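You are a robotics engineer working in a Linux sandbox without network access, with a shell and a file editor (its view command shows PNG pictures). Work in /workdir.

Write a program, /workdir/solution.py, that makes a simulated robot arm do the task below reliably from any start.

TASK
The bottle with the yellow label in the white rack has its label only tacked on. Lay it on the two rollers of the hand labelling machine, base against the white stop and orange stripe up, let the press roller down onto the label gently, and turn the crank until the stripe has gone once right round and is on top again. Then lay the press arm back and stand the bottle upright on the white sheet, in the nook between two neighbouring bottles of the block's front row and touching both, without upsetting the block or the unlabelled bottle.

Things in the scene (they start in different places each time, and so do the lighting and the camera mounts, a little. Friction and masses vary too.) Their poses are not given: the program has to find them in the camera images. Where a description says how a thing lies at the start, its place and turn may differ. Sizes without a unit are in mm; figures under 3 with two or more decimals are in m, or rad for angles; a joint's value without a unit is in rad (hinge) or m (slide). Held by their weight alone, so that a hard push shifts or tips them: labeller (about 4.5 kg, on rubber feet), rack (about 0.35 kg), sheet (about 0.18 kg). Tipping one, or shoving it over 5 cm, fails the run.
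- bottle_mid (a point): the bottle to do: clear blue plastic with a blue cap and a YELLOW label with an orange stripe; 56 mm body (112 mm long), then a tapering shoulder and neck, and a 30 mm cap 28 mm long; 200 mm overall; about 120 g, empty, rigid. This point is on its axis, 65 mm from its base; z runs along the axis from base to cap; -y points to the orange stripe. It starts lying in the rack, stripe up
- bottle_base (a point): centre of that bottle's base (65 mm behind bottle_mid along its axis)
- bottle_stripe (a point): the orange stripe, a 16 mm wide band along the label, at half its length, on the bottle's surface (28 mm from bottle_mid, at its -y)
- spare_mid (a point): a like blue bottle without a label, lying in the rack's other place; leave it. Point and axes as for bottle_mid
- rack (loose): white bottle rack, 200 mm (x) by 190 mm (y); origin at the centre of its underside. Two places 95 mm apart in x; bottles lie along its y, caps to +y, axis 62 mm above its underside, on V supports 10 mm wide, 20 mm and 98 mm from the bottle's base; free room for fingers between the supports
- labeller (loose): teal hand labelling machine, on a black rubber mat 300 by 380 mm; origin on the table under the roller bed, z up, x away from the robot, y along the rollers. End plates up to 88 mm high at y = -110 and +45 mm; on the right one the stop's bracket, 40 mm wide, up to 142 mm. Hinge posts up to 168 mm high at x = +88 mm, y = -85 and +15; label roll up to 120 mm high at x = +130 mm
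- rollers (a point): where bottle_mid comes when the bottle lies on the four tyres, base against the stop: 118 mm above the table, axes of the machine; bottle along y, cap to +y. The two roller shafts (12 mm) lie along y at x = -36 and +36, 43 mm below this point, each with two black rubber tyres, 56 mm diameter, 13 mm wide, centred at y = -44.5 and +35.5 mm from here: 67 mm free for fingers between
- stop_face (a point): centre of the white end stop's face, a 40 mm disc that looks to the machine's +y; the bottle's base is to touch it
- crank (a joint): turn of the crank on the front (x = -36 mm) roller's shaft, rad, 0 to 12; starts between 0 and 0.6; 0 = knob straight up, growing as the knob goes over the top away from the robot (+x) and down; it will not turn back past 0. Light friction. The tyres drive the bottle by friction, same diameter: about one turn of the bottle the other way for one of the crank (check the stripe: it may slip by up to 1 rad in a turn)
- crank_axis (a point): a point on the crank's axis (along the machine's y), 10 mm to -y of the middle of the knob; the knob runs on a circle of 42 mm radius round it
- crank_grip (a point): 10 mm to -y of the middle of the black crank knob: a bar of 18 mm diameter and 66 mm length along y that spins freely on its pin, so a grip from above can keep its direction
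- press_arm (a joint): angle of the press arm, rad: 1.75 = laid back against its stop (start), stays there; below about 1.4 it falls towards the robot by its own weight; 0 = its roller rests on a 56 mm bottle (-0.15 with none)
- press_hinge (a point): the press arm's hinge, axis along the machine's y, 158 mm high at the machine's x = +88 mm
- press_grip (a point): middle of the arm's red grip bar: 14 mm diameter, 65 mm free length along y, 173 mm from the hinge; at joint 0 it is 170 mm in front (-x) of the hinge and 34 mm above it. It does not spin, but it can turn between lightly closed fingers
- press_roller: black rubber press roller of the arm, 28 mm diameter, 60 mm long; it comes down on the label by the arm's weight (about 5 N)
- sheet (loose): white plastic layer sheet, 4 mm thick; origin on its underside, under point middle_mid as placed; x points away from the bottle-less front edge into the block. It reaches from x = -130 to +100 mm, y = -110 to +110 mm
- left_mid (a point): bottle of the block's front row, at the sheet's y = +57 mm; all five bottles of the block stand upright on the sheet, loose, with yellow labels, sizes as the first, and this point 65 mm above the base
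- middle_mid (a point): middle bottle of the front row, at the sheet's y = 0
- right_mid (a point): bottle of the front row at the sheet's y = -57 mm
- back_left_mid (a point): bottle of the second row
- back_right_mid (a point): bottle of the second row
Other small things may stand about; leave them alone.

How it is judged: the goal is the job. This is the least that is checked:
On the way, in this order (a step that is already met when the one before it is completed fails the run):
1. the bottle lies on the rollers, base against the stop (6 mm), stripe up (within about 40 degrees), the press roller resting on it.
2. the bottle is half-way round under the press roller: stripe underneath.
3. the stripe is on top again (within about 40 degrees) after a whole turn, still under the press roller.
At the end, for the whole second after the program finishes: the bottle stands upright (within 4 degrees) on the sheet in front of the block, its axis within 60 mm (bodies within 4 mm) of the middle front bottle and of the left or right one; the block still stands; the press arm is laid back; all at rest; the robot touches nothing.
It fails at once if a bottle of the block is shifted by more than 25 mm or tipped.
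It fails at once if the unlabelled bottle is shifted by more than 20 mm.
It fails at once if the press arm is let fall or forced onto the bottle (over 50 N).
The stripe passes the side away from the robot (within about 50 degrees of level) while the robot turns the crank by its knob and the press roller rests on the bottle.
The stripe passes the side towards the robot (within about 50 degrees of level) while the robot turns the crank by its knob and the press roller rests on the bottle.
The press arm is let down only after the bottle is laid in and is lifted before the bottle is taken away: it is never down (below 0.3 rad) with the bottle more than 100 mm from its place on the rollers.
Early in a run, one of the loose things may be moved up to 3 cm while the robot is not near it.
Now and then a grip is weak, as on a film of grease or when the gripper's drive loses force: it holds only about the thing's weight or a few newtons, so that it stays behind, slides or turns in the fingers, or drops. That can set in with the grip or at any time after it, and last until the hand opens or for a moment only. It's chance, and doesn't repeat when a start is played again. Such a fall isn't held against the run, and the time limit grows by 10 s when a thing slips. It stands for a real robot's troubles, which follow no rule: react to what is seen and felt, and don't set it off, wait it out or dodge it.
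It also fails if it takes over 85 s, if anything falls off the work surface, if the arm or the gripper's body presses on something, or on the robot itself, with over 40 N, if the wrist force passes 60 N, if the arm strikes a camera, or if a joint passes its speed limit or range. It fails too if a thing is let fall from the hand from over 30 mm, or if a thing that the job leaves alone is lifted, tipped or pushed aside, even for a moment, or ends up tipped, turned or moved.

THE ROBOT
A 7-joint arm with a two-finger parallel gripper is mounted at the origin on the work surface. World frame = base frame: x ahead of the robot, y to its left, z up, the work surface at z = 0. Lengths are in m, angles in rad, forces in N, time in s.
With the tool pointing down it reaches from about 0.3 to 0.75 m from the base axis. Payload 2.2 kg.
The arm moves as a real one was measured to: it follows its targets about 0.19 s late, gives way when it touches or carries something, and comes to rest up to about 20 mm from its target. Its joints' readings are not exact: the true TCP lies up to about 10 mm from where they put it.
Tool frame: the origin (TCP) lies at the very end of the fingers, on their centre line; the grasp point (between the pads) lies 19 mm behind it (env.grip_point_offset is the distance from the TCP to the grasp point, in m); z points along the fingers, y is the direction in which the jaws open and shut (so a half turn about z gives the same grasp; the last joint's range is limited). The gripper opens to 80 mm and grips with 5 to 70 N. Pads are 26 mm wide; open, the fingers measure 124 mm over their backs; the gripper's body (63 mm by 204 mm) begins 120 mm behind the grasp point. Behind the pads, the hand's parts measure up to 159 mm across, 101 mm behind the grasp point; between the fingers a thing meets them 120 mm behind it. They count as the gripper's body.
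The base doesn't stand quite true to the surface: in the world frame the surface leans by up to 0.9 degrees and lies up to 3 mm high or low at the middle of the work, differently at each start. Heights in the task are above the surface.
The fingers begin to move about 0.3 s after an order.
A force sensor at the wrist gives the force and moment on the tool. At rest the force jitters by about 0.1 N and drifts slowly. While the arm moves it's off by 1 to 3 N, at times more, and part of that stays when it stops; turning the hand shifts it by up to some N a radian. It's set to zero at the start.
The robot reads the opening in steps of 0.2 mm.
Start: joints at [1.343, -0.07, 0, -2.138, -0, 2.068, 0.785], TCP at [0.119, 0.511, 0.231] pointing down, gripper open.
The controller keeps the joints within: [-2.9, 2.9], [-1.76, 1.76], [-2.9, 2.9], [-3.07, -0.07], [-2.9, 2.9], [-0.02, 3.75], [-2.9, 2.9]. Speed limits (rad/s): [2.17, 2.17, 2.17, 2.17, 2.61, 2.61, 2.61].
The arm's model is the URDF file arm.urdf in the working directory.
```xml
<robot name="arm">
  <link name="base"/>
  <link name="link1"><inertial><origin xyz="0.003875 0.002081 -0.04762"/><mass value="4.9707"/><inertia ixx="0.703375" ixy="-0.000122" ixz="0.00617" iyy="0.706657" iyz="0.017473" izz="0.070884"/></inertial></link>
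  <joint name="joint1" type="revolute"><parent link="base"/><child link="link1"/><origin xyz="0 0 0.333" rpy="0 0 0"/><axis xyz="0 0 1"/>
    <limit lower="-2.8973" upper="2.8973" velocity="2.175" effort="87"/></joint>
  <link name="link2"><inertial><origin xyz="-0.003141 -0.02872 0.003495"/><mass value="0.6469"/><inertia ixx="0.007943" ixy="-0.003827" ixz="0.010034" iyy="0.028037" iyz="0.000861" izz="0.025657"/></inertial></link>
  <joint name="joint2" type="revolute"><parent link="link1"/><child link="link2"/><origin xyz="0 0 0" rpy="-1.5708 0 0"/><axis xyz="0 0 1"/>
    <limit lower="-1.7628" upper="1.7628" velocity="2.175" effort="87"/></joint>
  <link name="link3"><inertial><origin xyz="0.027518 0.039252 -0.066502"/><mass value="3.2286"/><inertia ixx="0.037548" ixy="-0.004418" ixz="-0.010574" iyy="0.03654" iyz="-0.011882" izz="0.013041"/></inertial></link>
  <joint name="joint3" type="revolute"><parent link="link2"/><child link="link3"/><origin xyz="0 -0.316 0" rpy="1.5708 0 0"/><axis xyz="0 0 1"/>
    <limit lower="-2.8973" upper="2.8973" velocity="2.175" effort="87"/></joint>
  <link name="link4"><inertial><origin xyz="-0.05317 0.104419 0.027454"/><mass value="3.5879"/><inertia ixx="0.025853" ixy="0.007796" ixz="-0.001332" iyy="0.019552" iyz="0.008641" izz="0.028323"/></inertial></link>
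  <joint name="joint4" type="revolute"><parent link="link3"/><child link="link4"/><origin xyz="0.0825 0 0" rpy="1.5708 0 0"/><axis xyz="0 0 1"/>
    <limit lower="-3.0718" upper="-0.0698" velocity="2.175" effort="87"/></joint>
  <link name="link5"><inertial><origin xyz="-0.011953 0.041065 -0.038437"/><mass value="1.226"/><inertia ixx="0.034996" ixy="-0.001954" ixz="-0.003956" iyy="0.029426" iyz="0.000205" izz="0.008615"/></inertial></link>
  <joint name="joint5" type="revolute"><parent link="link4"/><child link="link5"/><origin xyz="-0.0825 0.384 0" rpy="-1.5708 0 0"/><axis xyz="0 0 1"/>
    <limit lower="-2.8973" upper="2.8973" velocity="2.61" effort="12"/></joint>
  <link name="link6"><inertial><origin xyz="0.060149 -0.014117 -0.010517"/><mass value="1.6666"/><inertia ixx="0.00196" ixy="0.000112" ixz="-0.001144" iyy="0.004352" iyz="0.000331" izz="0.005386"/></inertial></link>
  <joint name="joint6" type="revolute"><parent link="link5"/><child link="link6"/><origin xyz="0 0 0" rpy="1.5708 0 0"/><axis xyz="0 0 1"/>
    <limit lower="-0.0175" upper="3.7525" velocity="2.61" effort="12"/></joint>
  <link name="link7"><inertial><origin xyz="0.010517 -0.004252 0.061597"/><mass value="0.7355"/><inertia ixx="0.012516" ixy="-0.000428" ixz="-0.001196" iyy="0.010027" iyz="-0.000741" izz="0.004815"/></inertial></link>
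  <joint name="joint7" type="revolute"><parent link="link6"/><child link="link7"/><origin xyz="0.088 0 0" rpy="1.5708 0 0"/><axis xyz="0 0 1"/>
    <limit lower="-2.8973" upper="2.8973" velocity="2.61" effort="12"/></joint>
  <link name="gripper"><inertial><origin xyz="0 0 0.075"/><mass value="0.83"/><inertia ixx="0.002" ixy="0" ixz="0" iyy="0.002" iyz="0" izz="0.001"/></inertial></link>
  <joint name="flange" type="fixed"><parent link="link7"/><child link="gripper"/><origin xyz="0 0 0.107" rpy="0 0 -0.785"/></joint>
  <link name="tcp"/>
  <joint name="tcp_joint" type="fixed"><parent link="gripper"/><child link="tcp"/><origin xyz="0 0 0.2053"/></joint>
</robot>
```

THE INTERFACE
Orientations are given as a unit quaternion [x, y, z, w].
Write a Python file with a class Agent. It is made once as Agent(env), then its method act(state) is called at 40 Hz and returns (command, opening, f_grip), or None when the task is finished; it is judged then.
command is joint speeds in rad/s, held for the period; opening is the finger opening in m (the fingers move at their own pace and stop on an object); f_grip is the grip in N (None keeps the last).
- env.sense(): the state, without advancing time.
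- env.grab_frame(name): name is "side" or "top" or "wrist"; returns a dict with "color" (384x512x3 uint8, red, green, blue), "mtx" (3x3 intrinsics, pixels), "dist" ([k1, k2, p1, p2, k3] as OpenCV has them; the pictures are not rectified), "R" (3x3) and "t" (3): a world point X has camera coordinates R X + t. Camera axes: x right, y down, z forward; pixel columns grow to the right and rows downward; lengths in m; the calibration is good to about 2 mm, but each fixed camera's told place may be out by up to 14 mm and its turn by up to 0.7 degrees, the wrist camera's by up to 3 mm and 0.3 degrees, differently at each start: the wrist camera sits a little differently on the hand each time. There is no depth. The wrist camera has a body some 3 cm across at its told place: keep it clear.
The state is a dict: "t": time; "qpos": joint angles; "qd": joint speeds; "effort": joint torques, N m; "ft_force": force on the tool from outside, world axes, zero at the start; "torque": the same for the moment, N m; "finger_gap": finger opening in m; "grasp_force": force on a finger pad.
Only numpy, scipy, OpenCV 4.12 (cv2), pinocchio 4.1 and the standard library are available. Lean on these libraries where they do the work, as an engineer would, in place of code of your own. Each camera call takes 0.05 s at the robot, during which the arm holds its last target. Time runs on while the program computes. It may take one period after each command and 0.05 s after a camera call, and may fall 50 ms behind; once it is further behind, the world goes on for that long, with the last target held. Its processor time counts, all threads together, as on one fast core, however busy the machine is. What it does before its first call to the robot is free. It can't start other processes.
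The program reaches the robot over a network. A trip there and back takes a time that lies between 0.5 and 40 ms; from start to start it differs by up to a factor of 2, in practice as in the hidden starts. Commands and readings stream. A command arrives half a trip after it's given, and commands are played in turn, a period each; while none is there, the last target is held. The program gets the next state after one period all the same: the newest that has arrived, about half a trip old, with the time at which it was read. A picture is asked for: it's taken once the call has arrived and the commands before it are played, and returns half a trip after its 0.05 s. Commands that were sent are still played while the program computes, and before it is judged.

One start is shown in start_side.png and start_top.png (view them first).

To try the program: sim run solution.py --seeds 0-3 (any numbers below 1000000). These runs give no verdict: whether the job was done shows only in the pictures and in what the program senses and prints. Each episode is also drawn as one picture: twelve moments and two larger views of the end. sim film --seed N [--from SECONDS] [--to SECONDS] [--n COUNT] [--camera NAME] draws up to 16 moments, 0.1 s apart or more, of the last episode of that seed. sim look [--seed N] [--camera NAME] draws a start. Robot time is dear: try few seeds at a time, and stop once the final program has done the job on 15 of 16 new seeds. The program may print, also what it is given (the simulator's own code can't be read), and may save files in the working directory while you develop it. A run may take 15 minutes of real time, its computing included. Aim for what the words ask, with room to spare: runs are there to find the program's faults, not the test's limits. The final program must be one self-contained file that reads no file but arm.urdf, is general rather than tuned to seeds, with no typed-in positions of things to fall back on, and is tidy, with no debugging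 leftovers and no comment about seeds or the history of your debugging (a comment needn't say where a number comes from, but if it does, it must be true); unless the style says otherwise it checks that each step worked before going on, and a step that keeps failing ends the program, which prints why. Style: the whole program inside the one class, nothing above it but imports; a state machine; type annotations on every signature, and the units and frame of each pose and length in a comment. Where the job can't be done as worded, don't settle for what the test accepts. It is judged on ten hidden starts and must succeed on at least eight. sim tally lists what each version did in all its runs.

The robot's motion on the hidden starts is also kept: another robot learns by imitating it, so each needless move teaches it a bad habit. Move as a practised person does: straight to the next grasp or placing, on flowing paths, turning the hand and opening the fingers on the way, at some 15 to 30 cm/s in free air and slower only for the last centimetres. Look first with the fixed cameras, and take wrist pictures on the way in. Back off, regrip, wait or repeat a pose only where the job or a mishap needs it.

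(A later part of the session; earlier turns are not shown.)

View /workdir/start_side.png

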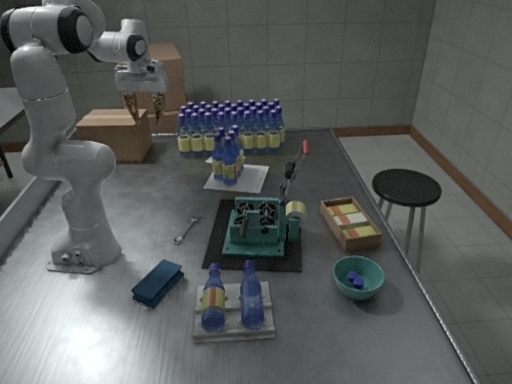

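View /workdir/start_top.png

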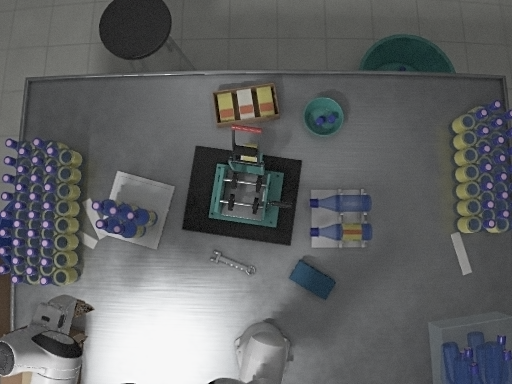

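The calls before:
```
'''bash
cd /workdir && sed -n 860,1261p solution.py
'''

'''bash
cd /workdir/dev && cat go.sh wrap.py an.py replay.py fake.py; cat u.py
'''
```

```text
    def assume(self, name: str, pose: pin.SE3, spread: Sequence[float], support: str | None = None) -> None:
        """Restarts a thing's estimate at the pose, with these standard deviations (m, rad).
        A thing that rests on a support shares the support's error."""
        rows, mapping = self.ROWS[name], np.eye(len(self.covariance))
        mapping[rows] = 0.0
        if support is not None:
            mapping[rows, self.ROWS[support]] = self.lever(pose.translation - self.poses[support].translation)
        self.covariance = mapping @ self.covariance @ mapping.T
        self.covariance[rows, rows] += np.diag(np.square(spread))
        self.poses[name] = pose

    def look(self, names: Sequence[str]) -> None:
        """Takes a wrist picture and updates the named things, even if they have moved."""
        self.view = self.picture("wrist")
        for name in names:
            in_hand = name == "bottle" and self.held
            if self.sight(name) or (self.sight_slipped() if in_hand else self.sight(name, moved=True)):
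                self.seen[name] += 1
        if self.held and self.grip_pivot is not None and abs(self.pivot() - self.grip_pivot) > 0.11:
            if self.near_origin() or self.state["finger_gap"] < 0.04:
                raise self.Mishap("the bottle has turned in the fingers")

    def wrist_view(self, view: View, in_hand: bool = False) -> View:
        """A wrist picture with its camera's calibrated pose, in the world or the hand frame."""
        if in_hand:
            return view._replace(camera=self.hand_to_camera * self.mount_error)
        reading = self.state["qpos"]
        correction = self.forward(reading + self.joint_error) * self.forward(reading).inverse()
        return view._replace(camera=correction * view.camera * self.mount_error)

    def sight(self, name: str, moved: bool = False) -> bool:
        """Kalman update, from the last wrist picture, of a thing's pose and with it of the joint and
        mount errors. Says whether the thing was found near its estimate, or further off if `moved`."""
        in_hand = name == "bottle" and self.held
        view, pose, parts = self.wrist_view(self.view, in_hand), self.poses[name], self.shapes[name]
        if name != "bottle":
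            view = self.covered(view, self.shapes["bottle"], self.in_world("bottle"))
        if name != "block" and not in_hand:
            view = self.covered(view, self.shapes["press"], self.press_pose(self.press_angle))
        if self.visible(view, self.project(view, pose, self.outline(parts, pose, view, 4.0)[0])).sum() < 40:
            return False

        # How each error shows in the pose at which the thing appears.
        covariance, rows = self.covariance.copy(), self.ROWS[name]
        covariance[rows, rows] += moved * np.diag(np.square(self.MOVED))
        effect = np.zeros((6, len(covariance)))
        effect[:, rows] = np.eye(6)
        effect[:, self.ROWS["mount"]] = (-self.lever(pose.translation - view.camera.translation)
                                         @ block_diag(view.camera.rotation, view.camera.rotation))
        if not in_hand:
            joints = self.state["qpos"] + self.joint_error
            effect[:, self.ROWS["joints"]] = (-self.lever(pose.translation - self.forward(joints).translation)
                                              @ self.jacobian(joints))
        prior = effect @ covariance @ effect.T + np.diag(np.repeat([0.0004, 0.0015], 3) ** 2)

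        guess, spread = pose, np.sqrt(prior[0, 0] + prior[1, 1])
        if spread > 0.006 and not in_hand:
            guess = self.search(parts, [pose], view, min(0.055, 2.2 * spread))
        step, posterior, share, count = self.fit(parts, pose, guess, prior, view)
        if share < 0.45 or count < 30 or step @ np.linalg.solve(prior, step) > 40:
            return False

        gain = covariance @ effect.T @ np.linalg.inv(prior)
        correction = gain @ step
        self.covariance = covariance - gain @ (prior - posterior) @ gain.T
        if in_hand:    # the pads let it creep
            self.covariance[rows, rows] += np.diag(np.square([0.001, 0.0003, 0.001, 0.002, 0.008, 0.002]))
        self.joint_error = self.joint_error + correction[self.ROWS["joints"]]
        self.mount_error = self.mount_error * pin.exp6(correction[self.ROWS["mount"]])
        self.poses = {thing: self.nudged(old, correction[self.ROWS[thing]]) for thing, old in self.poses.items()}
        return True

    def sight_slipped(self) -> bool:
        """Looks for the held bottle at every angle to which it can have swung between the pads."""
        pose, covariance = self.poses["bottle"], self.covariance
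        guesses = [self.turn("y", angle) * pose for angle in np.radians(np.arange(-100, 101, 4))]
        guess = self.search(self.shapes["bottle"], guesses, self.wrist_view(self.view, True), 0.02)
        self.assume("bottle", guess, [0.008, 0.002, 0.008, 0.015, 0.06, 0.015])
        if self.sight("bottle"):
            return True
        self.poses["bottle"], self.covariance = pose, covariance
        return False

    def press_pose(self, angle: float) -> pin.SE3:
        """The press arm's frame (world): at the hinge, with the machine's axes when the angle is 0."""
        return self.poses["machine"] * self.shift(*self.HINGE) * self.turn("y", angle)

    def press_is_at(self, angle: float, unless_hidden: bool = False) -> bool:
        """Whether the last wrist picture shows the red bar where this angle (rad) puts it."""
        view = self.wrist_view(self.view)
        points = self.BAR_FROM_HINGE + np.outer(np.linspace(-0.036, 0.036, 25), [0, 1, 0])    # m, press arm frame
        pixels = self.project(view, self.press_pose(angle), points)
        pixels = pixels[self.visible(view, pixels)]
        if len(pixels) < 4:
            return unless_hidden
        return bool(np.median(self.redness(self.sample(view, pixels))) > 0.13)

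    def find_knob(self) -> float:
        """The crank's angle (rad) within its doubt, from the knob and its arm against the teal."""
        view, rated = self.wrist_view(self.view), []
        for angle in np.arange(-self.crank_doubt, self.crank_doubt, 0.05) + self.crank_angle - 0.5 * (self.crank_doubt > 1):
            pose = self.poses["machine"] * self.shift(*self.CRANK_AXIS) * self.turn("y", angle)
            points, normals, mixes = self.outline(self.shapes["crank"], pose, view, 3.0)
            pixels = self.project(view, pose, points)
            drop = self.sample(view, pixels - 2.5 * normals) - self.sample(view, pixels + 2.5 * normals)
            contrast = np.clip(np.sum(drop * mixes, axis=1), -15, 25) * self.visible(view, pixels)
            if angle >= 0:
                rated.append((contrast.mean(), angle))
        return max(rated)[1]

    def stripe_angle(self, view: View) -> float | None:
        """The lying bottle's stripe, rad from the top towards the bottle's x, if enough of it shows."""
        pose = self.level(self.poses["bottle"])
        view = self.covered(view, self.shapes["press"], self.press_pose(self.press_angle), 0)
        angles, ys = np.meshgrid(np.radians(np.arange(-120, 121, 4)), np.linspace(-0.028, 0.028, 20))
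        normals = np.stack([np.sin(angles), np.zeros_like(angles), np.cos(angles)], axis=-1).reshape(-1, 3)
        points = self.RADIUS * normals + np.outer(ys, [0, 1, 0])    # m, bottle frame
        to_eye = pose.actInv(view.camera.translation) - points
        facing = np.sum(normals * to_eye, axis=1) > 0.12 * np.linalg.norm(to_eye, axis=1)
        pixels = self.project(view, pose, points)
        colours = self.sample(view, pixels)
        label = facing & self.visible(view, pixels) & (colours[:, :2].max(axis=1) > 1.2 * colours[:, 2] + 4)
        votes = np.where(self.redness(colours) > 0.08, 1.0, -1.0) * label
        votes = votes.reshape(ys.shape).sum(axis=0) / np.maximum(label.reshape(ys.shape).sum(axis=0), 3)
        scores = np.convolve(votes, np.ones(8), "same")    # the stripe is 8 steps wide
        if scores.max() < 2.5:
            return None
        return float(angles[0, scores > scores.max() - 0.5].mean() - np.radians(2))

    def find_cap(self, view: View, place: np.ndarray, radius: float) -> np.ndarray | None:
        """Where (m, block frame) a bottle stands on the sheet within `radius` (m) of the place."""
        top, block = self.shapes["bottle"][-1:], self.poses["block"]
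        if not self.visible(view, self.project(view, block, np.array([[*place, self.CAP_TOP]])))[0]:
            return None
        guess = self.search(top, [self.upright(place)], view, radius)
        prior = np.diag(np.square([0.005, 0.005, 1e-4, 1e-4, 1e-4, 1e-4]))
        step, _, share, count = self.fit(top, guess, guess, prior, view, (4, 3, 2))
        return block.actInv(self.nudged(guess, step).translation)[:2] if share > 0.7 and count >= 10 else None

    def find_machine(self, view: View) -> pin.SE3 | None:
        """The machine (world): the teal patch that best fits its outline, facing the robot."""
        guesses = [self.shift(x, y) * self.turn("z", np.arctan2(y, x) + yaw)
                   for x, y, _ in self.unproject(view, self.patches(self.colour(view.image, "teal") > 18, 300), 0.02)
                   for yaw in np.radians(np.arange(-30, 31, 5))]
        return self.best_fit(self.shapes["machine"], guesses, view, 0.06)

    def find_block(self, view: View) -> pin.SE3 | None:
        """The block (world): pink cap tops in its pattern, apart from any crowd of caps."""
        light = self.colour(view.image, "light")
        spots = cv2.GaussianBlur(light, (0, 0), 1.5) - cv2.GaussianBlur(light, (0, 0), 3.5) > 10
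        blue = cv2.GaussianBlur(self.colour(view.image, "blue"), (0, 0), 3.0) > 18
        caps = self.unproject(view, self.patches(spots & blue, 6), self.CAP_TOP)[:, :2]
        groups = connected_components(np.linalg.norm(caps[:, None] - caps, axis=2) < 0.07)[1]
        caps = caps[np.bincount(groups)[groups] <= 8]
        bearings = [np.arctan2(y, x) for x, y in self.BLOCK[[0, 2, 3, 4]]]    # rad, from the middle bottle
        guesses = [self.shift(*middle) * self.turn("z", np.arctan2(*(other - middle)[::-1]) - bearing)
                   for middle, other in itertools.permutations(caps, 2) for bearing in bearings
                   if abs(np.linalg.norm(other - middle) - 0.057) < 0.008]
        return self.best_fit(self.shapes["block"], guesses, view, 0.006)

    def find_bottle(self, view: View, heights: Sequence[float], tilt: float = 0.0) -> pin.SE3 | None:
        """The labelled bottle (world), lying with its axis at about one of these heights (m) and
        level to about `tilt` (rad): a yellow patch with a long run of blue and a short one opposite."""
        size = self.RADIUS * view.mtx[0, 0] / view.camera.translation[2]    # px, its radius on the table
        labels = self.patches((self.colour(view.image, "yellow") > 22) & (view.hidden == 0), 1.5 * size ** 2)
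        yaws = np.radians(np.arange(0, 360, 3))
        runs = np.r_[-0.055, -0.045, np.linspace(0.045, 0.125, 8)]          # m, along the axis
        rays = np.stack([np.outer(-np.sin(yaws), runs), np.outer(np.cos(yaws), runs), np.outer(0 * yaws, runs)], axis=-1)
        guesses = []
        for height in heights:
            for centre in self.unproject(view, labels, height):
                pixels = self.project(view, self.shift(*centre), rays.reshape(-1, 3))
                blue = np.clip(self.colour(self.sample(view, pixels), "blue"), 0, 30)
                blue = np.where(self.visible(view, pixels), blue, 12).reshape(len(yaws), -1).mean(axis=1)
                blue = np.convolve(np.r_[blue[-2:], blue, blue[:2]], np.ones(5) / 5, "valid")
                if blue.max() > 17:
                    guesses += [self.shift(*centre) * self.turn("z", yaws[blue.argmax()] + turn) for turn in (-0.07, 0, 0.07)]
        return self.best_fit(self.shapes["bottle"], guesses, view, 0.025, tilt)

    def best_fit(self, parts: list[Part], guesses: list[pin.SE3], view: View, radius: float,
                 tilt: float = 0.0) -> pin.SE3 | None:
        """A thing's pose (world), from guesses that may be `radius` (m) out. It keeps the guess's
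        height and stays level, unless it may be tilted by about `tilt` (rad)."""
        guesses = [guess for guess in guesses
                   if guess.translation[0] > 0.1 and 0.25 < np.linalg.norm(guess.translation[:2]) < 0.8]
        if not guesses:
            return None
        pose = self.search(parts, guesses, view, radius)
        prior = np.diag(np.square([0.01, 0.01, 0.007 + 0.05 * tilt, 0.005 + tilt, 0.005 + tilt, 0.1]))
        step, _, share, _ = self.fit(parts, pose, pose, prior, view, (9, 6, 4, 3) if tilt > 0.1 else (4, 3, 2))
        return self.nudged(pose, step if tilt else step * [1, 1, 0, 0, 0, 1]) if share > 0.45 else None

    # ------------------------------------------------------------------ pictures

    def build_shapes(self) -> dict[str, list[Part]]:
        """Each thing's parts, written in mm and returned in m, in the thing's own frame.
        Sizes that the task leaves out were measured in wrist pictures."""
        def box(xs: Sequence[float], ys: Sequence[float], zs: Sequence[float]) -> np.ndarray:
            return np.array(list(itertools.product(xs, ys, zs))) / 1000

        def rod(x: float, z: float, *rings: tuple[float, float]) -> np.ndarray:
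            """Circles (y, radius) round an axis along y."""
            angles = np.linspace(0, 2 * np.pi, 24, endpoint=False)
            return np.vstack([np.c_[x + radius * np.cos(angles), np.full(24, y), z + radius * np.sin(angles)]
                              for y, radius in rings]) / 1000

        part = self.Part
        return {
            "machine": [
                part("dark", box((-150.5, 150), (-215.7, 165.7), (0, 3))),            # mat
                part("teal", box((-96, 94.5), (-157.2, 78), (3, 15.7))),              # base plate
                part("teal", box((-74.3, 74.3), (-114, -106), (16, 88))),             # end plates
                part("teal", box((-74.3, 74.3), (41, 49), (16, 88))),
                part("teal", box((-20, 20), (-114, -106), (88, 142))),                # the stop's bracket
                part("light", rod(0, 118, (-105, 20), (-100, 20))),                   # stop
                *[part("dark", rod(x, 75, (y - 6.5, 28), (y + 6.5, 28)))              # tyres
                  for x in (-36, 36) for y in (-79.5, 0.5)]],
            "press": [
                part("dark", rod(-88, 2, (-30, 14), (30, 14))),                       # roller
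                part("red", rod(-170, 34, (-40, 7), (40, 7)))],                       # bar
            "crank": [    # from CRANK_AXIS, with the machine's axes when the angle is 0
                part("not teal", rod(0, 42, (-23, 9), (43, 9)))],                     # knob
            "bottle": [
                part("blue", rod(0, 0, (-65, 25.8), (-60, 27.8), (-30.3, 27.8))),     # foot
                part("yellow", rod(0, 0, (-30.3, 27.8), (30.6, 27.8))),               # label
                part("blue", rod(0, 0, (30.6, 27.8), (48, 27.8), (86, 15.9))),        # shoulder
                part("blue", rod(0, 0, (86, 15.9), (104, 12.5))),                     # neck
                part("blue", rod(0, 0, (108, 15.5), (135, 15))),                      # cap
                part("red", box((-7.5, 7.5), (-30.3, 30.6), (28.1,)), (0, 0, 1)),     # stripe
                part("light", rod(0, 0, (135, 9.1)), (0, 1, 0))],                     # pink top
            "block": [part("light", rod(x, y, (204, 9.1))[:, [0, 2, 1]]) for x, y in self.caps * 1000],
            "finger": [    # from the finger's inner face, with the hand's axes
                part("red", np.vstack([box((-13, 13), (0, 2), (14,)), box((-14, 14), (0, 44), (-85,))]))]}

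    def picture(self, camera: str) -> View:
        """A picture with its camera's pose (world). In the wrist's, the fingers are marked hidden."""
        frame = self.env.grab_frame(camera)
        pose = pin.SE3(frame["R"], frame["t"]).inverse()
        view = self.View(frame["color"], pose, frame["mtx"], frame["dist"], np.zeros(frame["color"].shape[:2], np.uint8))
        if camera == "top":
            return view._replace(camera=self.top_error * pose)
        hand = pose * self.hand_to_camera.inverse()
        for angle in (0.0, np.pi):
            finger = hand * self.turn("z", angle) * self.shift(y=self.state["finger_gap"] / 2)
            view = self.covered(view, self.shapes["finger"], finger)
        return view

    def covered(self, view: View, parts: list[Part], pose: pin.SE3, margin: int = 3) -> View:
        """The view with whatever lies behind these parts, or within `margin` px of them, marked hidden."""
        hidden = view.hidden.copy()
        for part in parts:
            hull = cv2.convexHull(np.rint(self.project(view, pose, part.corners)).astype(np.int32))
            cv2.fillConvexPoly(hidden, hull, 1)
            cv2.polylines(hidden, [hull], True, 1, 2 * margin + 1)
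        return view._replace(hidden=hidden)

    def colour(self, pixels: np.ndarray, name: str) -> np.ndarray:
        return pixels.astype(np.float32) @ np.float32(self.COLOURS[name])

    @staticmethod
    def redness(colours: np.ndarray) -> np.ndarray:
        """Of red against green, whatever the brightness: about 0 for yellow and grey."""
        return (colours[:, 0] - colours[:, 1]) / (colours[:, 0] + colours[:, 1] + 10)

    @staticmethod
    def sample(view: View, pixels: np.ndarray) -> np.ndarray:
        """The picture's colours at these pixels."""
        colours = cv2.remap(view.image, pixels.reshape(-1, 1, 2).astype(np.float32), None, cv2.INTER_LINEAR,
                            borderMode=cv2.BORDER_REPLICATE)
        return colours.reshape(*pixels.shape[:-1], 3).astype(np.float32)

    @staticmethod
    def project(view: View, pose: pin.SE3, points: np.ndarray) -> np.ndarray:
        """Pixels of points (m) given in the frame of a thing at this pose. The lenses have k1 only."""
        local = view.camera.inverse() * pose
        points = points @ local.rotation.T + local.translation
        rays = points[:, :2] / np.maximum(points[:, 2:], 0.02)
        bend = 1 + view.dist[0] * np.minimum(np.sum(rays ** 2, axis=1, keepdims=True), 1.0)
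        return rays * bend * view.mtx[0, 0] + view.mtx[:2, 2]

    @staticmethod
    def unproject(view: View, pixels: np.ndarray, height: float) -> np.ndarray:
        """The points (m) at this height that the pixels show."""
        if len(pixels) == 0:
            return np.zeros((0, 3))
        rays = cv2.undistortPoints(pixels.reshape(-1, 1, 2), view.mtx, view.dist)[:, 0]
        rays = np.c_[rays, np.ones(len(rays))] @ view.camera.rotation.T
        return view.camera.translation + rays * (height - view.camera.translation[2]) / rays[:, 2:]

    @staticmethod
    def visible(view: View, pixels: np.ndarray) -> np.ndarray:
        rows, columns = view.hidden.shape
        inside = np.all((pixels > 2) & (pixels < (columns - 3, rows - 3)), axis=1)
        inside[inside] = view.hidden[tuple(np.rint(pixels[inside, ::-1]).astype(int).T)] == 0
        return inside

    @staticmethod
    def patches(mask: np.ndarray, least: float) -> np.ndarray:
        """Centres (px) of the mask's patches of `least` px or more."""
        _, _, stats, centres = cv2.connectedComponentsWithStats(mask.astype(np.uint8))
        return centres[1:][stats[1:, cv2.CC_STAT_AREA] >= least]

    def outline(self, parts: list[Part], pose: pin.SE3, view: View,
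                spacing: float) -> tuple[np.ndarray, np.ndarray, np.ndarray]:
        """Samples every `spacing` px along the parts' silhouettes, where no nearer part and none of the
        same colour adjoins: the points (m, the thing's frame), the outward normals, the colour mixes."""
        eye = pose.actInv(view.camera.translation)
        parts = [part for part in parts if part.facing is None or part.facing @ (eye - part.corners[0]) > 0]
        parts.sort(key=lambda part: (part.facing is not None, -np.linalg.norm(part.corners - eye, axis=1).min()))
        painted = np.zeros(view.hidden.shape, np.uint8)    # 1 + the number of the nearest part
        samples = [np.zeros((0, 8))]
        for number, part in enumerate(parts, 1):
            pixels = self.project(view, pose, part.corners)
            starts = cv2.convexHull(pixels.astype(np.float32), returnPoints=False)[:, 0]
            ends = np.roll(starts, -1)
            cv2.fillConvexPoly(painted, np.rint(pixels[starts]).astype(np.int32), number)
            sides = pixels[ends] - pixels[starts]
            lengths = np.linalg.norm(sides, axis=1) + 1e-9
            reached = np.cumsum(lengths)
            along = np.linspace(0, reached[-1], int(np.clip(reached[-1] / spacing, 10, 800 / spacing)), endpoint=False)
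            side = np.searchsorted(reached, along)
            left = ((reached[side] - along) / lengths[side])[:, None]
            points = part.corners[starts[side]] * left + part.corners[ends[side]] * (1 - left)
            normals = sides[side, ::-1] * [1, -1] / lengths[side, None]
            samples.append(np.c_[points, normals, self.project(view, pose, points) + 2 * normals, np.full(len(side), number)])
        points, normals, outside, numbers = np.split(np.vstack(samples), [3, 5, 7], axis=1)
        numbers = numbers[:, 0].astype(int)
        outside = np.clip(np.rint(outside[:, ::-1]).astype(int), 0, np.array(painted.shape) - 1)
        beside = painted[tuple(outside.T)]
        mixes = np.float32([(0, 0, 0)] + [self.COLOURS[part.colour] for part in parts])
        clear = (beside <= numbers) & np.any(mixes[beside] != mixes[numbers], axis=1)
        return points[clear], normals[clear], mixes[numbers[clear]]

    def search(self, parts: list[Part], guesses: list[pin.SE3], view: View, radius: float) -> pin.SE3:
        """Slides each guess's outline over the picture by up to `radius` (m); returns the best match."""
        centre = np.vstack([part.corners for part in parts]).mean(axis=0)    # m, the thing's frame
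        reach = radius * view.mtx[0, 0] / np.linalg.norm(guesses[0].act(centre) - view.camera.translation)    # px
        scale = int(np.clip(np.ceil(reach / 14), 1, 4))
        span = int(np.ceil(reach / scale))
        small = cv2.resize(view.image, None, fx=1 / scale, fy=1 / scale, interpolation=cv2.INTER_AREA)
        small = cv2.copyMakeBorder(small, *[2 * span + 3] * 4, cv2.BORDER_REPLICATE)
        palette = np.float32([self.COLOURS[colour] for colour in dict.fromkeys(part.colour for part in parts)])
        planes = np.moveaxis(small.astype(np.float32) @ palette.T, 2, 0).copy()
        windows = np.lib.stride_tricks.sliding_window_view(planes, (2 * span + 1,) * 2, axis=(1, 2))
        size = np.array(view.hidden.shape[::-1]) / scale

        best_score, best = -np.inf, guesses[0]
        for guess in guesses:
            points, normals, mixes = self.outline(parts, guess, view, 6.0)
            pixels = (self.project(view, guess, points) + 0.5) / scale - 0.5
            near = np.all((pixels > -span) & (pixels < size + span - 1), axis=1)
            plane = np.abs(mixes[near, None] - palette).sum(axis=2).argmin(axis=1)
            inner, outer = (np.rint(pixels + side * normals).astype(int)[near] + span + 3 for side in (-1.2, 1.2))
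            contrast = windows[plane, inner[:, 1], inner[:, 0]] - windows[plane, outer[:, 1], outer[:, 0]]
            score = np.clip(contrast, -20, 45).sum(axis=0) / np.sqrt(len(points) + 1)
            if score.max() > best_score:
                slide = (np.array(np.unravel_index(score.argmax(), score.shape))[::-1] - span) * scale    # px
                origin = guess.act(centre)
                moved = self.unproject(view, self.project(view, guess, centre[None]) + slide, origin[2])[0]
                best_score, best = score.max(), self.shift(*moved - origin) * guess
        return best

    def edges(self, parts: list[Part], pose: pin.SE3, view: View,
              reach: int) -> tuple[np.ndarray, np.ndarray, np.ndarray, int]:
        """The outline's points (m, the thing's frame) that have a colour edge within `reach` px,
        their normals, the edges' pixels, and the number of points in view."""
        points, normals, mixes = self.outline(parts, pose, view, 4.0)
        pixels = self.project(view, pose, points)
        shown = self.visible(view, pixels)
        points, normals, mixes, pixels = points[shown], normals[shown], mixes[shown], pixels[shown]
        if not shown.any():
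            return points, normals, pixels, 0
        offsets = np.arange(-reach - 3, reach + 4)
        profiles = np.einsum("ijk,ik->ij", self.sample(view, pixels[:, None] + offsets[:, None] * normals[:, None]), mixes)
        drops = profiles[:, 1:-3] - profiles[:, 3:-1] + 0.5 * (profiles[:, :-4] - profiles[:, 4:])
        peak = drops[:, 1:-1].argmax(axis=1) + 1
        before, top, after = (drops[np.arange(len(peak)), peak + side] for side in (-1, 0, 1))
        offset = offsets[peak + 2] + 0.5 * (before - after) / np.minimum(before - 2 * top + after, -1e-3)
        clear = top >= np.maximum(np.maximum(before, after), 12.0)
        return points[clear], normals[clear], (pixels + offset[:, None] * normals)[clear], len(points)

    def fit(self, parts: list[Part], pose: pin.SE3, guess: pin.SE3, prior: np.ndarray, view: View,
            reaches: Sequence[int] = (9, 5, 3)) -> tuple[np.ndarray, np.ndarray, float, int]:
        """Fits the outline to the picture's edges, from the guess. Returns the step from `pose`
        (m, rad), its covariance, and the share and number of the outline's points that fit."""
        def misses(step: np.ndarray) -> np.ndarray:
            return np.sum((self.project(view, self.nudged(pose, step), points) - found) * normals, axis=1)    # px

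        step = self.step_between(pose, guess)
        for reach in reaches:
            points, normals, found, shown = self.edges(parts, self.nudged(pose, step), view, reach)
            if len(points) < 8:
                return step, prior, 0.0, 0
            miss = misses(step)
            slope = np.column_stack([(misses(step + 1e-5 * axis) - miss) / 1e-5 for axis in np.eye(6)])
            wanted = slope @ step - miss
            for tolerance in np.geomspace(reach, reach / 3, 6):    # px: reweighted least squares
                weights = 0.5 / (1 + ((slope @ step - wanted) / tolerance) ** 2) ** 2
                posterior = np.linalg.inv(slope.T * weights @ slope + np.linalg.inv(prior))
                step = posterior @ (slope.T * weights) @ wanted
        count = int(np.sum(np.abs(misses(step)) < 1.2))
        return step, posterior, count / shown, count
```

```text
#!/bin/bash
cd /workdir; cat solution.py dev/wrap.py $2 > dev/logged.py; sim run dev/logged.py --seeds $1 > dev/last.log; cat dev/last.log >> dev/all.log
python3 - <<'P'
import re,os
t=open('dev/last.log').read()
for s,tag in re.findall(r'seed (\d+):.*?TAG (\d+)',t,re.S):
    if os.path.exists(f'data/run_{tag}.pkl'): os.rename(f'data/run_{tag}.pkl',f'data/r{s}.pkl')
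t=re.sub(r'\n\s+(\d+\.\d) s  (\w+)(?=\n)',r' \2@\1',t);print(re.sub(r'  printed:\n\s+|TAG \d+|\(forces smoothed.*?\)','',t))
P

_Base=Agent
import pickle as _pk, time as _tm, traceback as _tb, os as _os
class Agent(_Base):
    def __init__(s,env):
        super().__init__(env);s.L=[];s.V=[];s.FIT=[];s.tag=None;s.seg=0;s.cpu=0
    def follow(s,*a,**k):
        s.seg+=1;return (yield from super().follow(*a,**k))
    def picture(s,c):
        v=super().picture(c)
        if s.tag is None and c=='top': s.tag='%06d'%(int(abs(v.camera.inverse().translation[0])*1e9+.001)%1000000);print('TAG',s.tag)
        s.V.append(dict(t=s.state['t'],cam=c,img=v.image,T=v.camera.homogeneous,mtx=v.mtx,dist=v.dist,state=s.state,seg=s.seg,held=s.held,je=s.joint_error.copy(),me=s.mount_error.homogeneous,poses={k:p.homogeneous for k,p in s.poses.items()},cov=s.covariance.copy()))
        return v
    def fit(s,parts,pose,guess,prior,view,*a,**k):
        r=super().fit(parts,pose,guess,prior,view,*a,**k)
        s.FIT.append(dict(v=len(s.V)-1,name=([k for k,p in s.shapes.items() if p is parts]+['part'])[0],parts=[tuple(p) for p in parts],cam=view.camera.homogeneous,pose=pose.homogeneous,step=r[0],post=r[1],prior=prior,share=r[2],count=r[3],hid=view.hidden))
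        return r
    def act(s,st):
        c=_tm.process_time()
        try: r=super().act(st)
        except Exception: print(_tb.format_exc());r=None
        if r is None or st['t']>100:
            _pk.dump(dict(L=s.L,V=s.V,FIT=s.FIT,h2c=s.hand_to_camera.homogeneous),open('data/run_%s.pkl'%s.tag,'wb'));return None
        s.L.append(dict(st,ref=s.references[-1][1],goal=s.goal.homogeneous,cmd=r[0],op=r[1],seg=s.seg,je=s.joint_error.copy(),trim=s.trim,cpu=_tm.process_time()-c,poses={k:p.homogeneous for k,p in s.poses.items()}))
        return r
import sys,os;os.chdir('/workdir');sys.path[:0]=['/workdir','/workdir/dev']
from u import *
from solution import Agent
class Env: grip_point_offset=.0189
a=Agent(Env())
def R(i): return pickle.load(open(f'data/r{i}.pkl','rb'))
def fits(r,t0=0,t1=999):
    for f in r['FIT']:
        v=r['V'][f['v']]
        if t0<=v['t']<=t1: print('%2d %5.2f s%-2d %-7s%s sh %.2f n %3d'%(f['v'],v['t'],v['seg'],f['name'],'H' if v['held'] else ' ',f['share'],f['count']),(f['step'][:3]*1e3).round(1),np.degrees(f['step'][3:]).round(1),'chi %.0f'%(f['step']@np.linalg.solve(f['prior'],f['step'])),'sd',(np.sqrt(np.diag(f['post']))*[1e3,1e3,1e3,57,57,57]).round(1))
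def pics(r,idx,name='a',n=4,s=1,over=True):
    ims=[]
    for i in idx:
        v=r['V'][i];im=cv2.resize(v['img'],None,fx=s,fy=s,interpolation=cv2.INTER_CUBIC)
        for f in r['FIT']:
            if f['v']==i and over:
                view=a.View(0,pin.SE3(f['cam']),v['mtx'],v['dist'],0);p=a.nudged(pin.SE3(f['pose']),f['step'])
                for c,V,*_ in f['parts']:
                    uv=(a.project(view,p,V)+.5)*s-.5;cv2.polylines(im,[cv2.convexHull((np.clip(uv,-5000,5000)*16).astype(np.int32))],True,(255,0,0) if f['name']!='bottle' else (0,255,0),1,cv2.LINE_AA,4)
        cv2.putText(im,'%d t=%.1f'%(i,v['t']),(4,16),0,.55,(255,255,0),2);ims.append(im)
    save(name,grid(ims,n))
def curves(r,name='b',t0=0,t1=999):
    L=[l for l in r['L'] if t0<=l['t']<=t1];g=lambda k:np.array([l[k] for l in L]);t=g('t');q=g('qpos')
    Rd=np.array([np.interp(t-.1,t,c) for c in g('ref').T]).T;p=np.array([fk(x)[0] for x in q]);pd=np.array([fk(x)[0] for x in Rd])
    Rs=np.array([fk(x)[1] for x in q]);F=g('ft_force');A=np.array([l for l in [fk(l['qpos'])[1] for l in r['L']]]);FF=np.array([l['ft_force'] for l in r['L']])
    from scipy.optimize import least_squares
    x=least_squares(lambda x:(A@x[:3]+x[3:]-FF).ravel(),np.zeros(6),loss='cauchy').x
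    mk=[(b['t'],str(b['seg'])) for c,b in zip(L,L[1:]) if c['seg']!=b['seg']]
    plot(t,[('err mm',np.clip((p-pd)*1e3,-10,10)),('F',F-Rs@x[:3]-x[3:]),('gap mm, grip N',np.c_[g('finger_gap')*1e3,g('grasp_force')]),('qd',g('qd')),('speed',np.linalg.norm(np.gradient(p,t,axis=0),axis=1)),('je',g('je')),('cpu',g('cpu'))],name,marks=mk)
from an import *
import time
def agent(r,i):
    v=r['V'][i];b=Agent(Env());b.state=v['state'];b.hand_to_camera=pin.SE3(r['h2c']);b.joint_error=v['je'];b.mount_error=pin.SE3(v['me']);b.covariance=v['cov'].copy();b.held=v['held']
    b.poses={k:pin.SE3(p) for k,p in v['poses'].items()};T=np.linalg.inv(v['T']);b.press_angle=v.get('press',0 if 16<v['t']<29 else 1.75)
    b.env.grab_frame=lambda n:dict(color=v['img'],R=T[:3,:3].copy(),t=T[:3,3].copy(),mtx=v['mtx'],dist=v['dist']);b.view=b.picture(v['cam']);b.out=[]
    f=b.fit;b.fit=lambda *x:(o:=f(*x),b.out.append((round(o[2],2),o[3],(o[0]*[1e3,1e3,1e3,57,57,57]).round(1))))[0]
    return b
import sys,os,time,io,contextlib;os.chdir('/workdir');sys.path[:0]=['/workdir','/workdir/dev']
os.environ['OMP_NUM_THREADS']='1'
from u import *
from u import _m,_D,_f
from solution import Agent
import itertools
L=pickle.load(open('data/layouts0.pkl','rb'))
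Kq=np.diag([40,30,50,25,35,25,10.]);Kd=np.diag([4,6,5,5,3,2,1.]);Kx=np.diag([400,400,400,15,15,15.]);Dx=np.diag([37,37,37,2,2,2.])
FR=np.array([.6,1.,.8,.75,.9,.75,.33])
class Env:
    grip_point_offset=.0189
    def __init__(s,dyn,fs=1.):
        s.q=np.array([1.343,-.07,0,-2.138,0,2.068,.785]);s.v=np.zeros(7);s.t=0;s.qt=s.q.copy();s.h=[(-1,s.q.copy()),(0,s.q.copy())];s.dyn=dyn;s.gap=.08;s.fr=FR*fs;s.lam=np.zeros(7)
    def state(s): return dict(t=s.t,qpos=s.q.copy(),qd=s.v.copy(),ft_force=np.zeros(3),torque=np.zeros(3),finger_gap=s.gap,grasp_force=10.)
    sense=state
    def adv(s,T,cmd=None):
        if cmd is not None: s.qt=s.qt+cmd*T
        s.h.append((s.t+T,s.qt.copy()));s.h=s.h[-12:]
        if not s.dyn: s.t+=T;s.q=s.a.references[-4][1].copy() if hasattr(s.a,'references') else s.q;return
        ts=np.array([a for a,b in s.h]);Q=np.array([b for a,b in s.h]);h=.005
        for k in range(round(T/h)):
            s.t+=h;qt=np.array([np.interp(s.t-.075,ts,c) for c in Q.T]);J=pin.computeFrameJacobian(_m,_D,s.q,_f,pin.LOCAL_WORLD_ALIGNED)
            D=Kd+J.T@Dx@J;M=pin.crba(_m,_D,s.q)+np.eye(7)*.05+h*D
            tau=(Kq+J.T@Kx@J)@(qt-s.q)-D@s.v+J.T@[0,0,-1.3,0,0,0];A=np.linalg.inv(M)*h;v=s.v+A@(tau+s.lam)
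            for it in range(6):
                for j in range(7):
                    n=min(max(s.lam[j]-v[j]/A[j,j],-s.fr[j]),s.fr[j]);v=v+A[:,j]*(n-s.lam[j]);s.lam[j]=n
            s.v=v;s.q=s.q+h*v
def boxd(P,lo,hi): d=np.maximum(np.array(lo)*1e-3-P,P-np.array(hi)*1e-3);return np.linalg.norm(np.maximum(d,0),axis=1)+np.minimum(d.max(1),0)
def cyl(P,c,ax,r,l):
    d=P-c;a=d@ax;rr=np.linalg.norm(d-np.outer(a,ax),axis=1)-r;a=abs(a)-l;return np.hypot(np.maximum(rr,0),np.maximum(a,0))+np.minimum(np.maximum(rr,a),0)
def pts(x,y,z): return np.array(list(itertools.product(x,y,z)))*1e-3
ls=np.linspace
BODY=np.vstack([pts(ls(-32,32,5),ls(-103,103,15),ls(-120,-186,4)),pts((-20,20),ls(-80,80,9),(-101,))]);CAM=pts((50,80),(7,37),(-151,-181))
an=ls(0,6.28,12);BOT=np.vstack([np.c_[r*np.cos(an),np.full(12,y),r*np.sin(an)] for y,r in [(-65,28),(-45,28),(-25,28),(0,28),(25,28),(47,28),(80,18),(110,15),(135,15)]])*1e-3
WR=np.vstack([np.c_[50*np.cos(an),50*np.sin(an),np.full(12,z)] for z in (-200,-250,-300,-350)])*1e-3
def tf(T,P): return P@T.rotation.T+T.translation
Y=np.array([0,1.,0]);Z=np.array([0,0,1.])
class A(Agent):
    width=0;press=1.75;seg=0
    def survey(s):
        yield
        for n in ('machine','block','bottle'): s.assume(n,pin.SE3(s.lay[n]),[.01]*6)
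        s.b0=s.poses['bottle'];return 'pick'
    def picture(s,c): s.env.adv(.06);s.state=s.env.state()
    def look(s,names): s.picture(0);return list(names)
    def close(s,w,*a,**k): s.width=w;yield from super().close(w,*a,**k)
    def follow(s,*a,**k): s.seg+=1;return (yield from super().follow(*a,**k))
    def clear(s):
        H=s.hand();M=s.poses['machine'].inverse();g=s.state['finger_gap']*500
        FI=np.vstack([pts((-13,0,13),(sg*g,sg*(g+t)),(z,)) for sg in(-1,1) for z,t in ((19,3),(10,12),(0,22),(-20,22),(-40,26),(-60,34),(-90,40))])
        G=dict(body=tf(H,np.vstack([BODY,WR])),cam=tf(H,CAM),fing=tf(H,FI));out={}
        if s.held: G['bot']=tf(H*s.poses['bottle'],BOT)
        if s.grasped_width==.014:
            d=M.act(H.translation)-s.HINGE;s.press=np.arctan2(d[2],-d[0])-.197
        Rp=pin.utils.rotate('y',s.press);bar=s.bar_point(s.press);u=(bar-s.HINGE)/.173
        for k,W in G.items():
            P=tf(M,W);B=tf(s.poses['block'].inverse(),W)
            o=dict(mach=np.min([boxd(P,*b) for b in [((-96,-157,0),(95,78,16)),((-75,-114,0),(75,-106,88)),((-75,41,0),(75,49,88)),((-20,-114,0),(20,-100,142)),((76,-92,0),(100,-78,170)),((76,8,0),(100,22,170)),((95,-70,0),(165,0,120))]]+[cyl(P,np.array([x,y,.075]),Y,r,l) for x in(-.036,.036) for y,r,l in((-.0795,.028,.0065),(.0005,.028,.0065),(-.03,.006,.08))]),
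             press=np.min([cyl(P,s.HINGE+Rp@[-.088,0,.002],Y,.014,.04)]+[cyl(P,s.HINGE+u*.087+Y*y,u,.006,.09) for y in(-.04,.04)]),bar=cyl(P,bar,Y,.007,.046).min(),
             knob=cyl(P,s.knob_point(.4)+Y*.01,Y,.012,.033).min(),table=P[:,2].min(),
             block=np.min([cyl(B,np.r_[c,z],Z,r,l) for c in s.BLOCK for z,r,l in((.06,.028,.056),(.13,.022,.02),(.16,.015,.044))]),
             spare=np.min([cyl(tf(s.b0.inverse(),W),np.array([x,y,0]),Y,r,l) for x in(-.095,.095) for y,r,l in((-.009,.028,.056),(.09,.017,.045))]))
            for n,v in o.items(): out[k+'-'+n]=v
        return out
def run(i,dyn,fs=1.,cls=A):
    e=Env(dyn,fs);a=cls(e);e.a=a;a.lay=L[i];log=[];ops=[.08]*12;buf=io.StringIO()
    with contextlib.redirect_stdout(buf):
      while e.t<90:
        r=a.act(e.state())
        if r is None: break
        e.adv(.025,r[0]);ops.append(r[1]);o=ops[-12]
        e.gap=np.clip(o or a.width,e.gap-.0025,e.gap+.0025)
        st=[l.split()[2] for l in buf.getvalue().splitlines() if len(l.split())==3][-1]
        log.append(dict(t=e.t,q=e.q.copy(),ref=a.references[-1],cmd=r[0],st=st+str(a.seg),cl=a.clear() if len(log)%3==0 and len(a.poses)==3 else {},ik=np.linalg.norm(a.hand(a.solutions[-1]).translation-a.goal.translation)))
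    return log,buf.getvalue()
def summ(i):
    log,txt=run(i,0);Q=np.array([l['q'] for l in log]);c={}
    for l in log:
        for k,v in l['cl'].items():
            k=(k,l['st'])
            if v<c.get(k,(1,))[0]: c[k]=(v,i)
    R=np.array([l['ref'][1] for l in log])
    return i,log[-1]['t'],Q.min(0),Q.max(0),abs(np.diff(R,axis=0)).max(0)*40,max((l['ik'],l['st']) for l in log),c,txt
if __name__=='__main__':
  if sys.argv[1]=='dyn':
    log,txt=run(int(sys.argv[2]),1,float(sys.argv[3]));print(txt)
    t=np.array([l['t'] for l in log]);q=np.array([l['q'] for l in log]);tr=np.array([l['ref'][0] for l in log]);R=np.array([l['ref'][1] for l in log])
    Rd=np.array([np.interp(t-.1,tr,c) for c in R.T]).T;p=np.array([fk(x)[0] for x in q]);pd=np.array([fk(x)[0] for x in Rd])
    mk=[(b['t'],b['st'][-2:]) for a,b in zip(log,log[1:]) if a['st']!=b['st']]
    plot(t,[('err mm',(p-pd)*1e3),('qerr',q-Rd),('cmd',[l['cmd'] for l in log]),('qd',np.gradient(q,t,axis=0)),('q',q),('speed',np.linalg.norm(np.gradient(p,t,axis=0),axis=1))],'a',marks=mk)
  else:
    from multiprocessing import Pool
    R=Pool(4).map(summ,range(24));C={}
    for i,T,lo,hi,v,ik,c,txt in R:
        print(i,round(T,1),lo.round(2),hi.round(2),v.max().round(2),round(ik[0]*1e3,1),ik[1],'' if 'done' in txt else txt[-80:])
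        for k,x in c.items(): C[k]=min(C.get(k,(1,)),x)
    print(txt)
    for k,x in C.items():
        if x[0]<.022: print(k,round(x[0]*1e3),x[1])
import pickle,cv2,numpy as np
np.set_printoptions(precision=4,suppress=True,linewidth=170)
def load(i): return pickle.load(open(f'/workdir/data/s{i}.pkl','rb'))
def proj(f,X):
    X=np.asarray(X,float); c=X@f['R'].T+f['t']; n=c[...,:2]/c[...,2:]
    n=n*(1+f['dist'][0]*(n**2).sum(-1,keepdims=True))
    return n*f['mtx'][0,0]+f['mtx'][:2,2]
def ray(f,uv):
    n=cv2.undistortPoints(np.asarray(uv,float).reshape(-1,1,2),f['mtx'],f['dist']).reshape(-1,2)
    return -f['R'].T@f['t'],np.c_[n,np.ones(len(n))]@f['R']
def back(f,uv,z):
    o,d=ray(f,uv); return o+d*((z-o[2])/d[:,2:])
def ortho(f,c,z,half,res):
    a=np.arange(half,-half,-res); X=np.stack(np.broadcast_arrays(c[0]+a[:,None],c[1]+a[None,:],z),-1)
    uv=proj(f,X).astype(np.float32); return cv2.remap(f['color'],uv[...,0],uv[...,1],cv2.INTER_CUBIC)
def save(n,im,s=1): cv2.imwrite(f'/workdir/pics/{n}.png',cv2.resize(np.ascontiguousarray(im[...,::-1]),None,fx=s,fy=s,interpolation=cv2.INTER_CUBIC))
def grid(ims,n):
    ims=list(ims)
    while len(ims)%n: ims.append(np.zeros_like(ims[0]))
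    return np.vstack([np.hstack(ims[i:i+n]) for i in range(0,len(ims),n)])
import pinocchio as pin
_m=pin.buildModelFromUrdf('/workdir/arm.urdf');_D=_m.createData();_f=_m.getFrameId('tcp')
def fk(q):
    pin.framesForwardKinematics(_m,_D,np.asarray(q));T=_D.oMf[_f];return T.translation.copy(),T.rotation.copy()
def plot(t,rows,name,W=1800,H=200,marks=()):
    cols=[(220,0,0),(0,150,0),(0,0,255),(200,150,0),(160,0,200),(0,170,170),(0,0,0)];out=[]
    t=np.asarray(t)
    for title,Y in rows:
        Y=np.asarray(Y,float).reshape(len(t),-1);im=np.full((H,W,3),255,np.uint8);lo,hi=np.nanmin(Y),np.nanmax(Y);hi+=1e-9
        X=lambda a:((a-t[0])/(t[-1]-t[0])*(W-70)+60);V=lambda y:H-12-(y-lo)/(hi-lo)*(H-24)
        st=10**np.floor(np.log10((hi-lo)/2.5));st*=[1,2,5][int(np.searchsorted([8,16],(hi-lo)/st))]
        for y in np.arange(np.ceil(lo/st)*st,hi,st):
            cv2.line(im,(60,int(V(y))),(W,int(V(y))),(225,225,225));cv2.putText(im,'%.4g'%round(y,6),(0,int(V(y))+4),0,.4,(0,0,0))
        for a in np.arange(np.ceil(t[0]),t[-1],1):
            cv2.line(im,(int(X(a)),0),(int(X(a)),H),(225,225,225));cv2.putText(im,'%d'%a,(int(X(a)),H-1),0,.35,(0,0,0))
        for a,s in marks:
            if t[0]<=a<=t[-1]: cv2.line(im,(int(X(a)),0),(int(X(a)),H),(255,150,150));cv2.putText(im,s,(int(X(a)),24),0,.35,(150,0,0))
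        for k in range(Y.shape[1]): cv2.polylines(im,[np.c_[X(t),V(np.nan_to_num(Y[:,k]))].astype(np.int32)],False,cols[k%7],1,cv2.LINE_AA)
        cv2.putText(im,title,(70,12),0,.45,(0,0,0));im[-1]=0;out.append(im)
    save(name,np.vstack(out))
```

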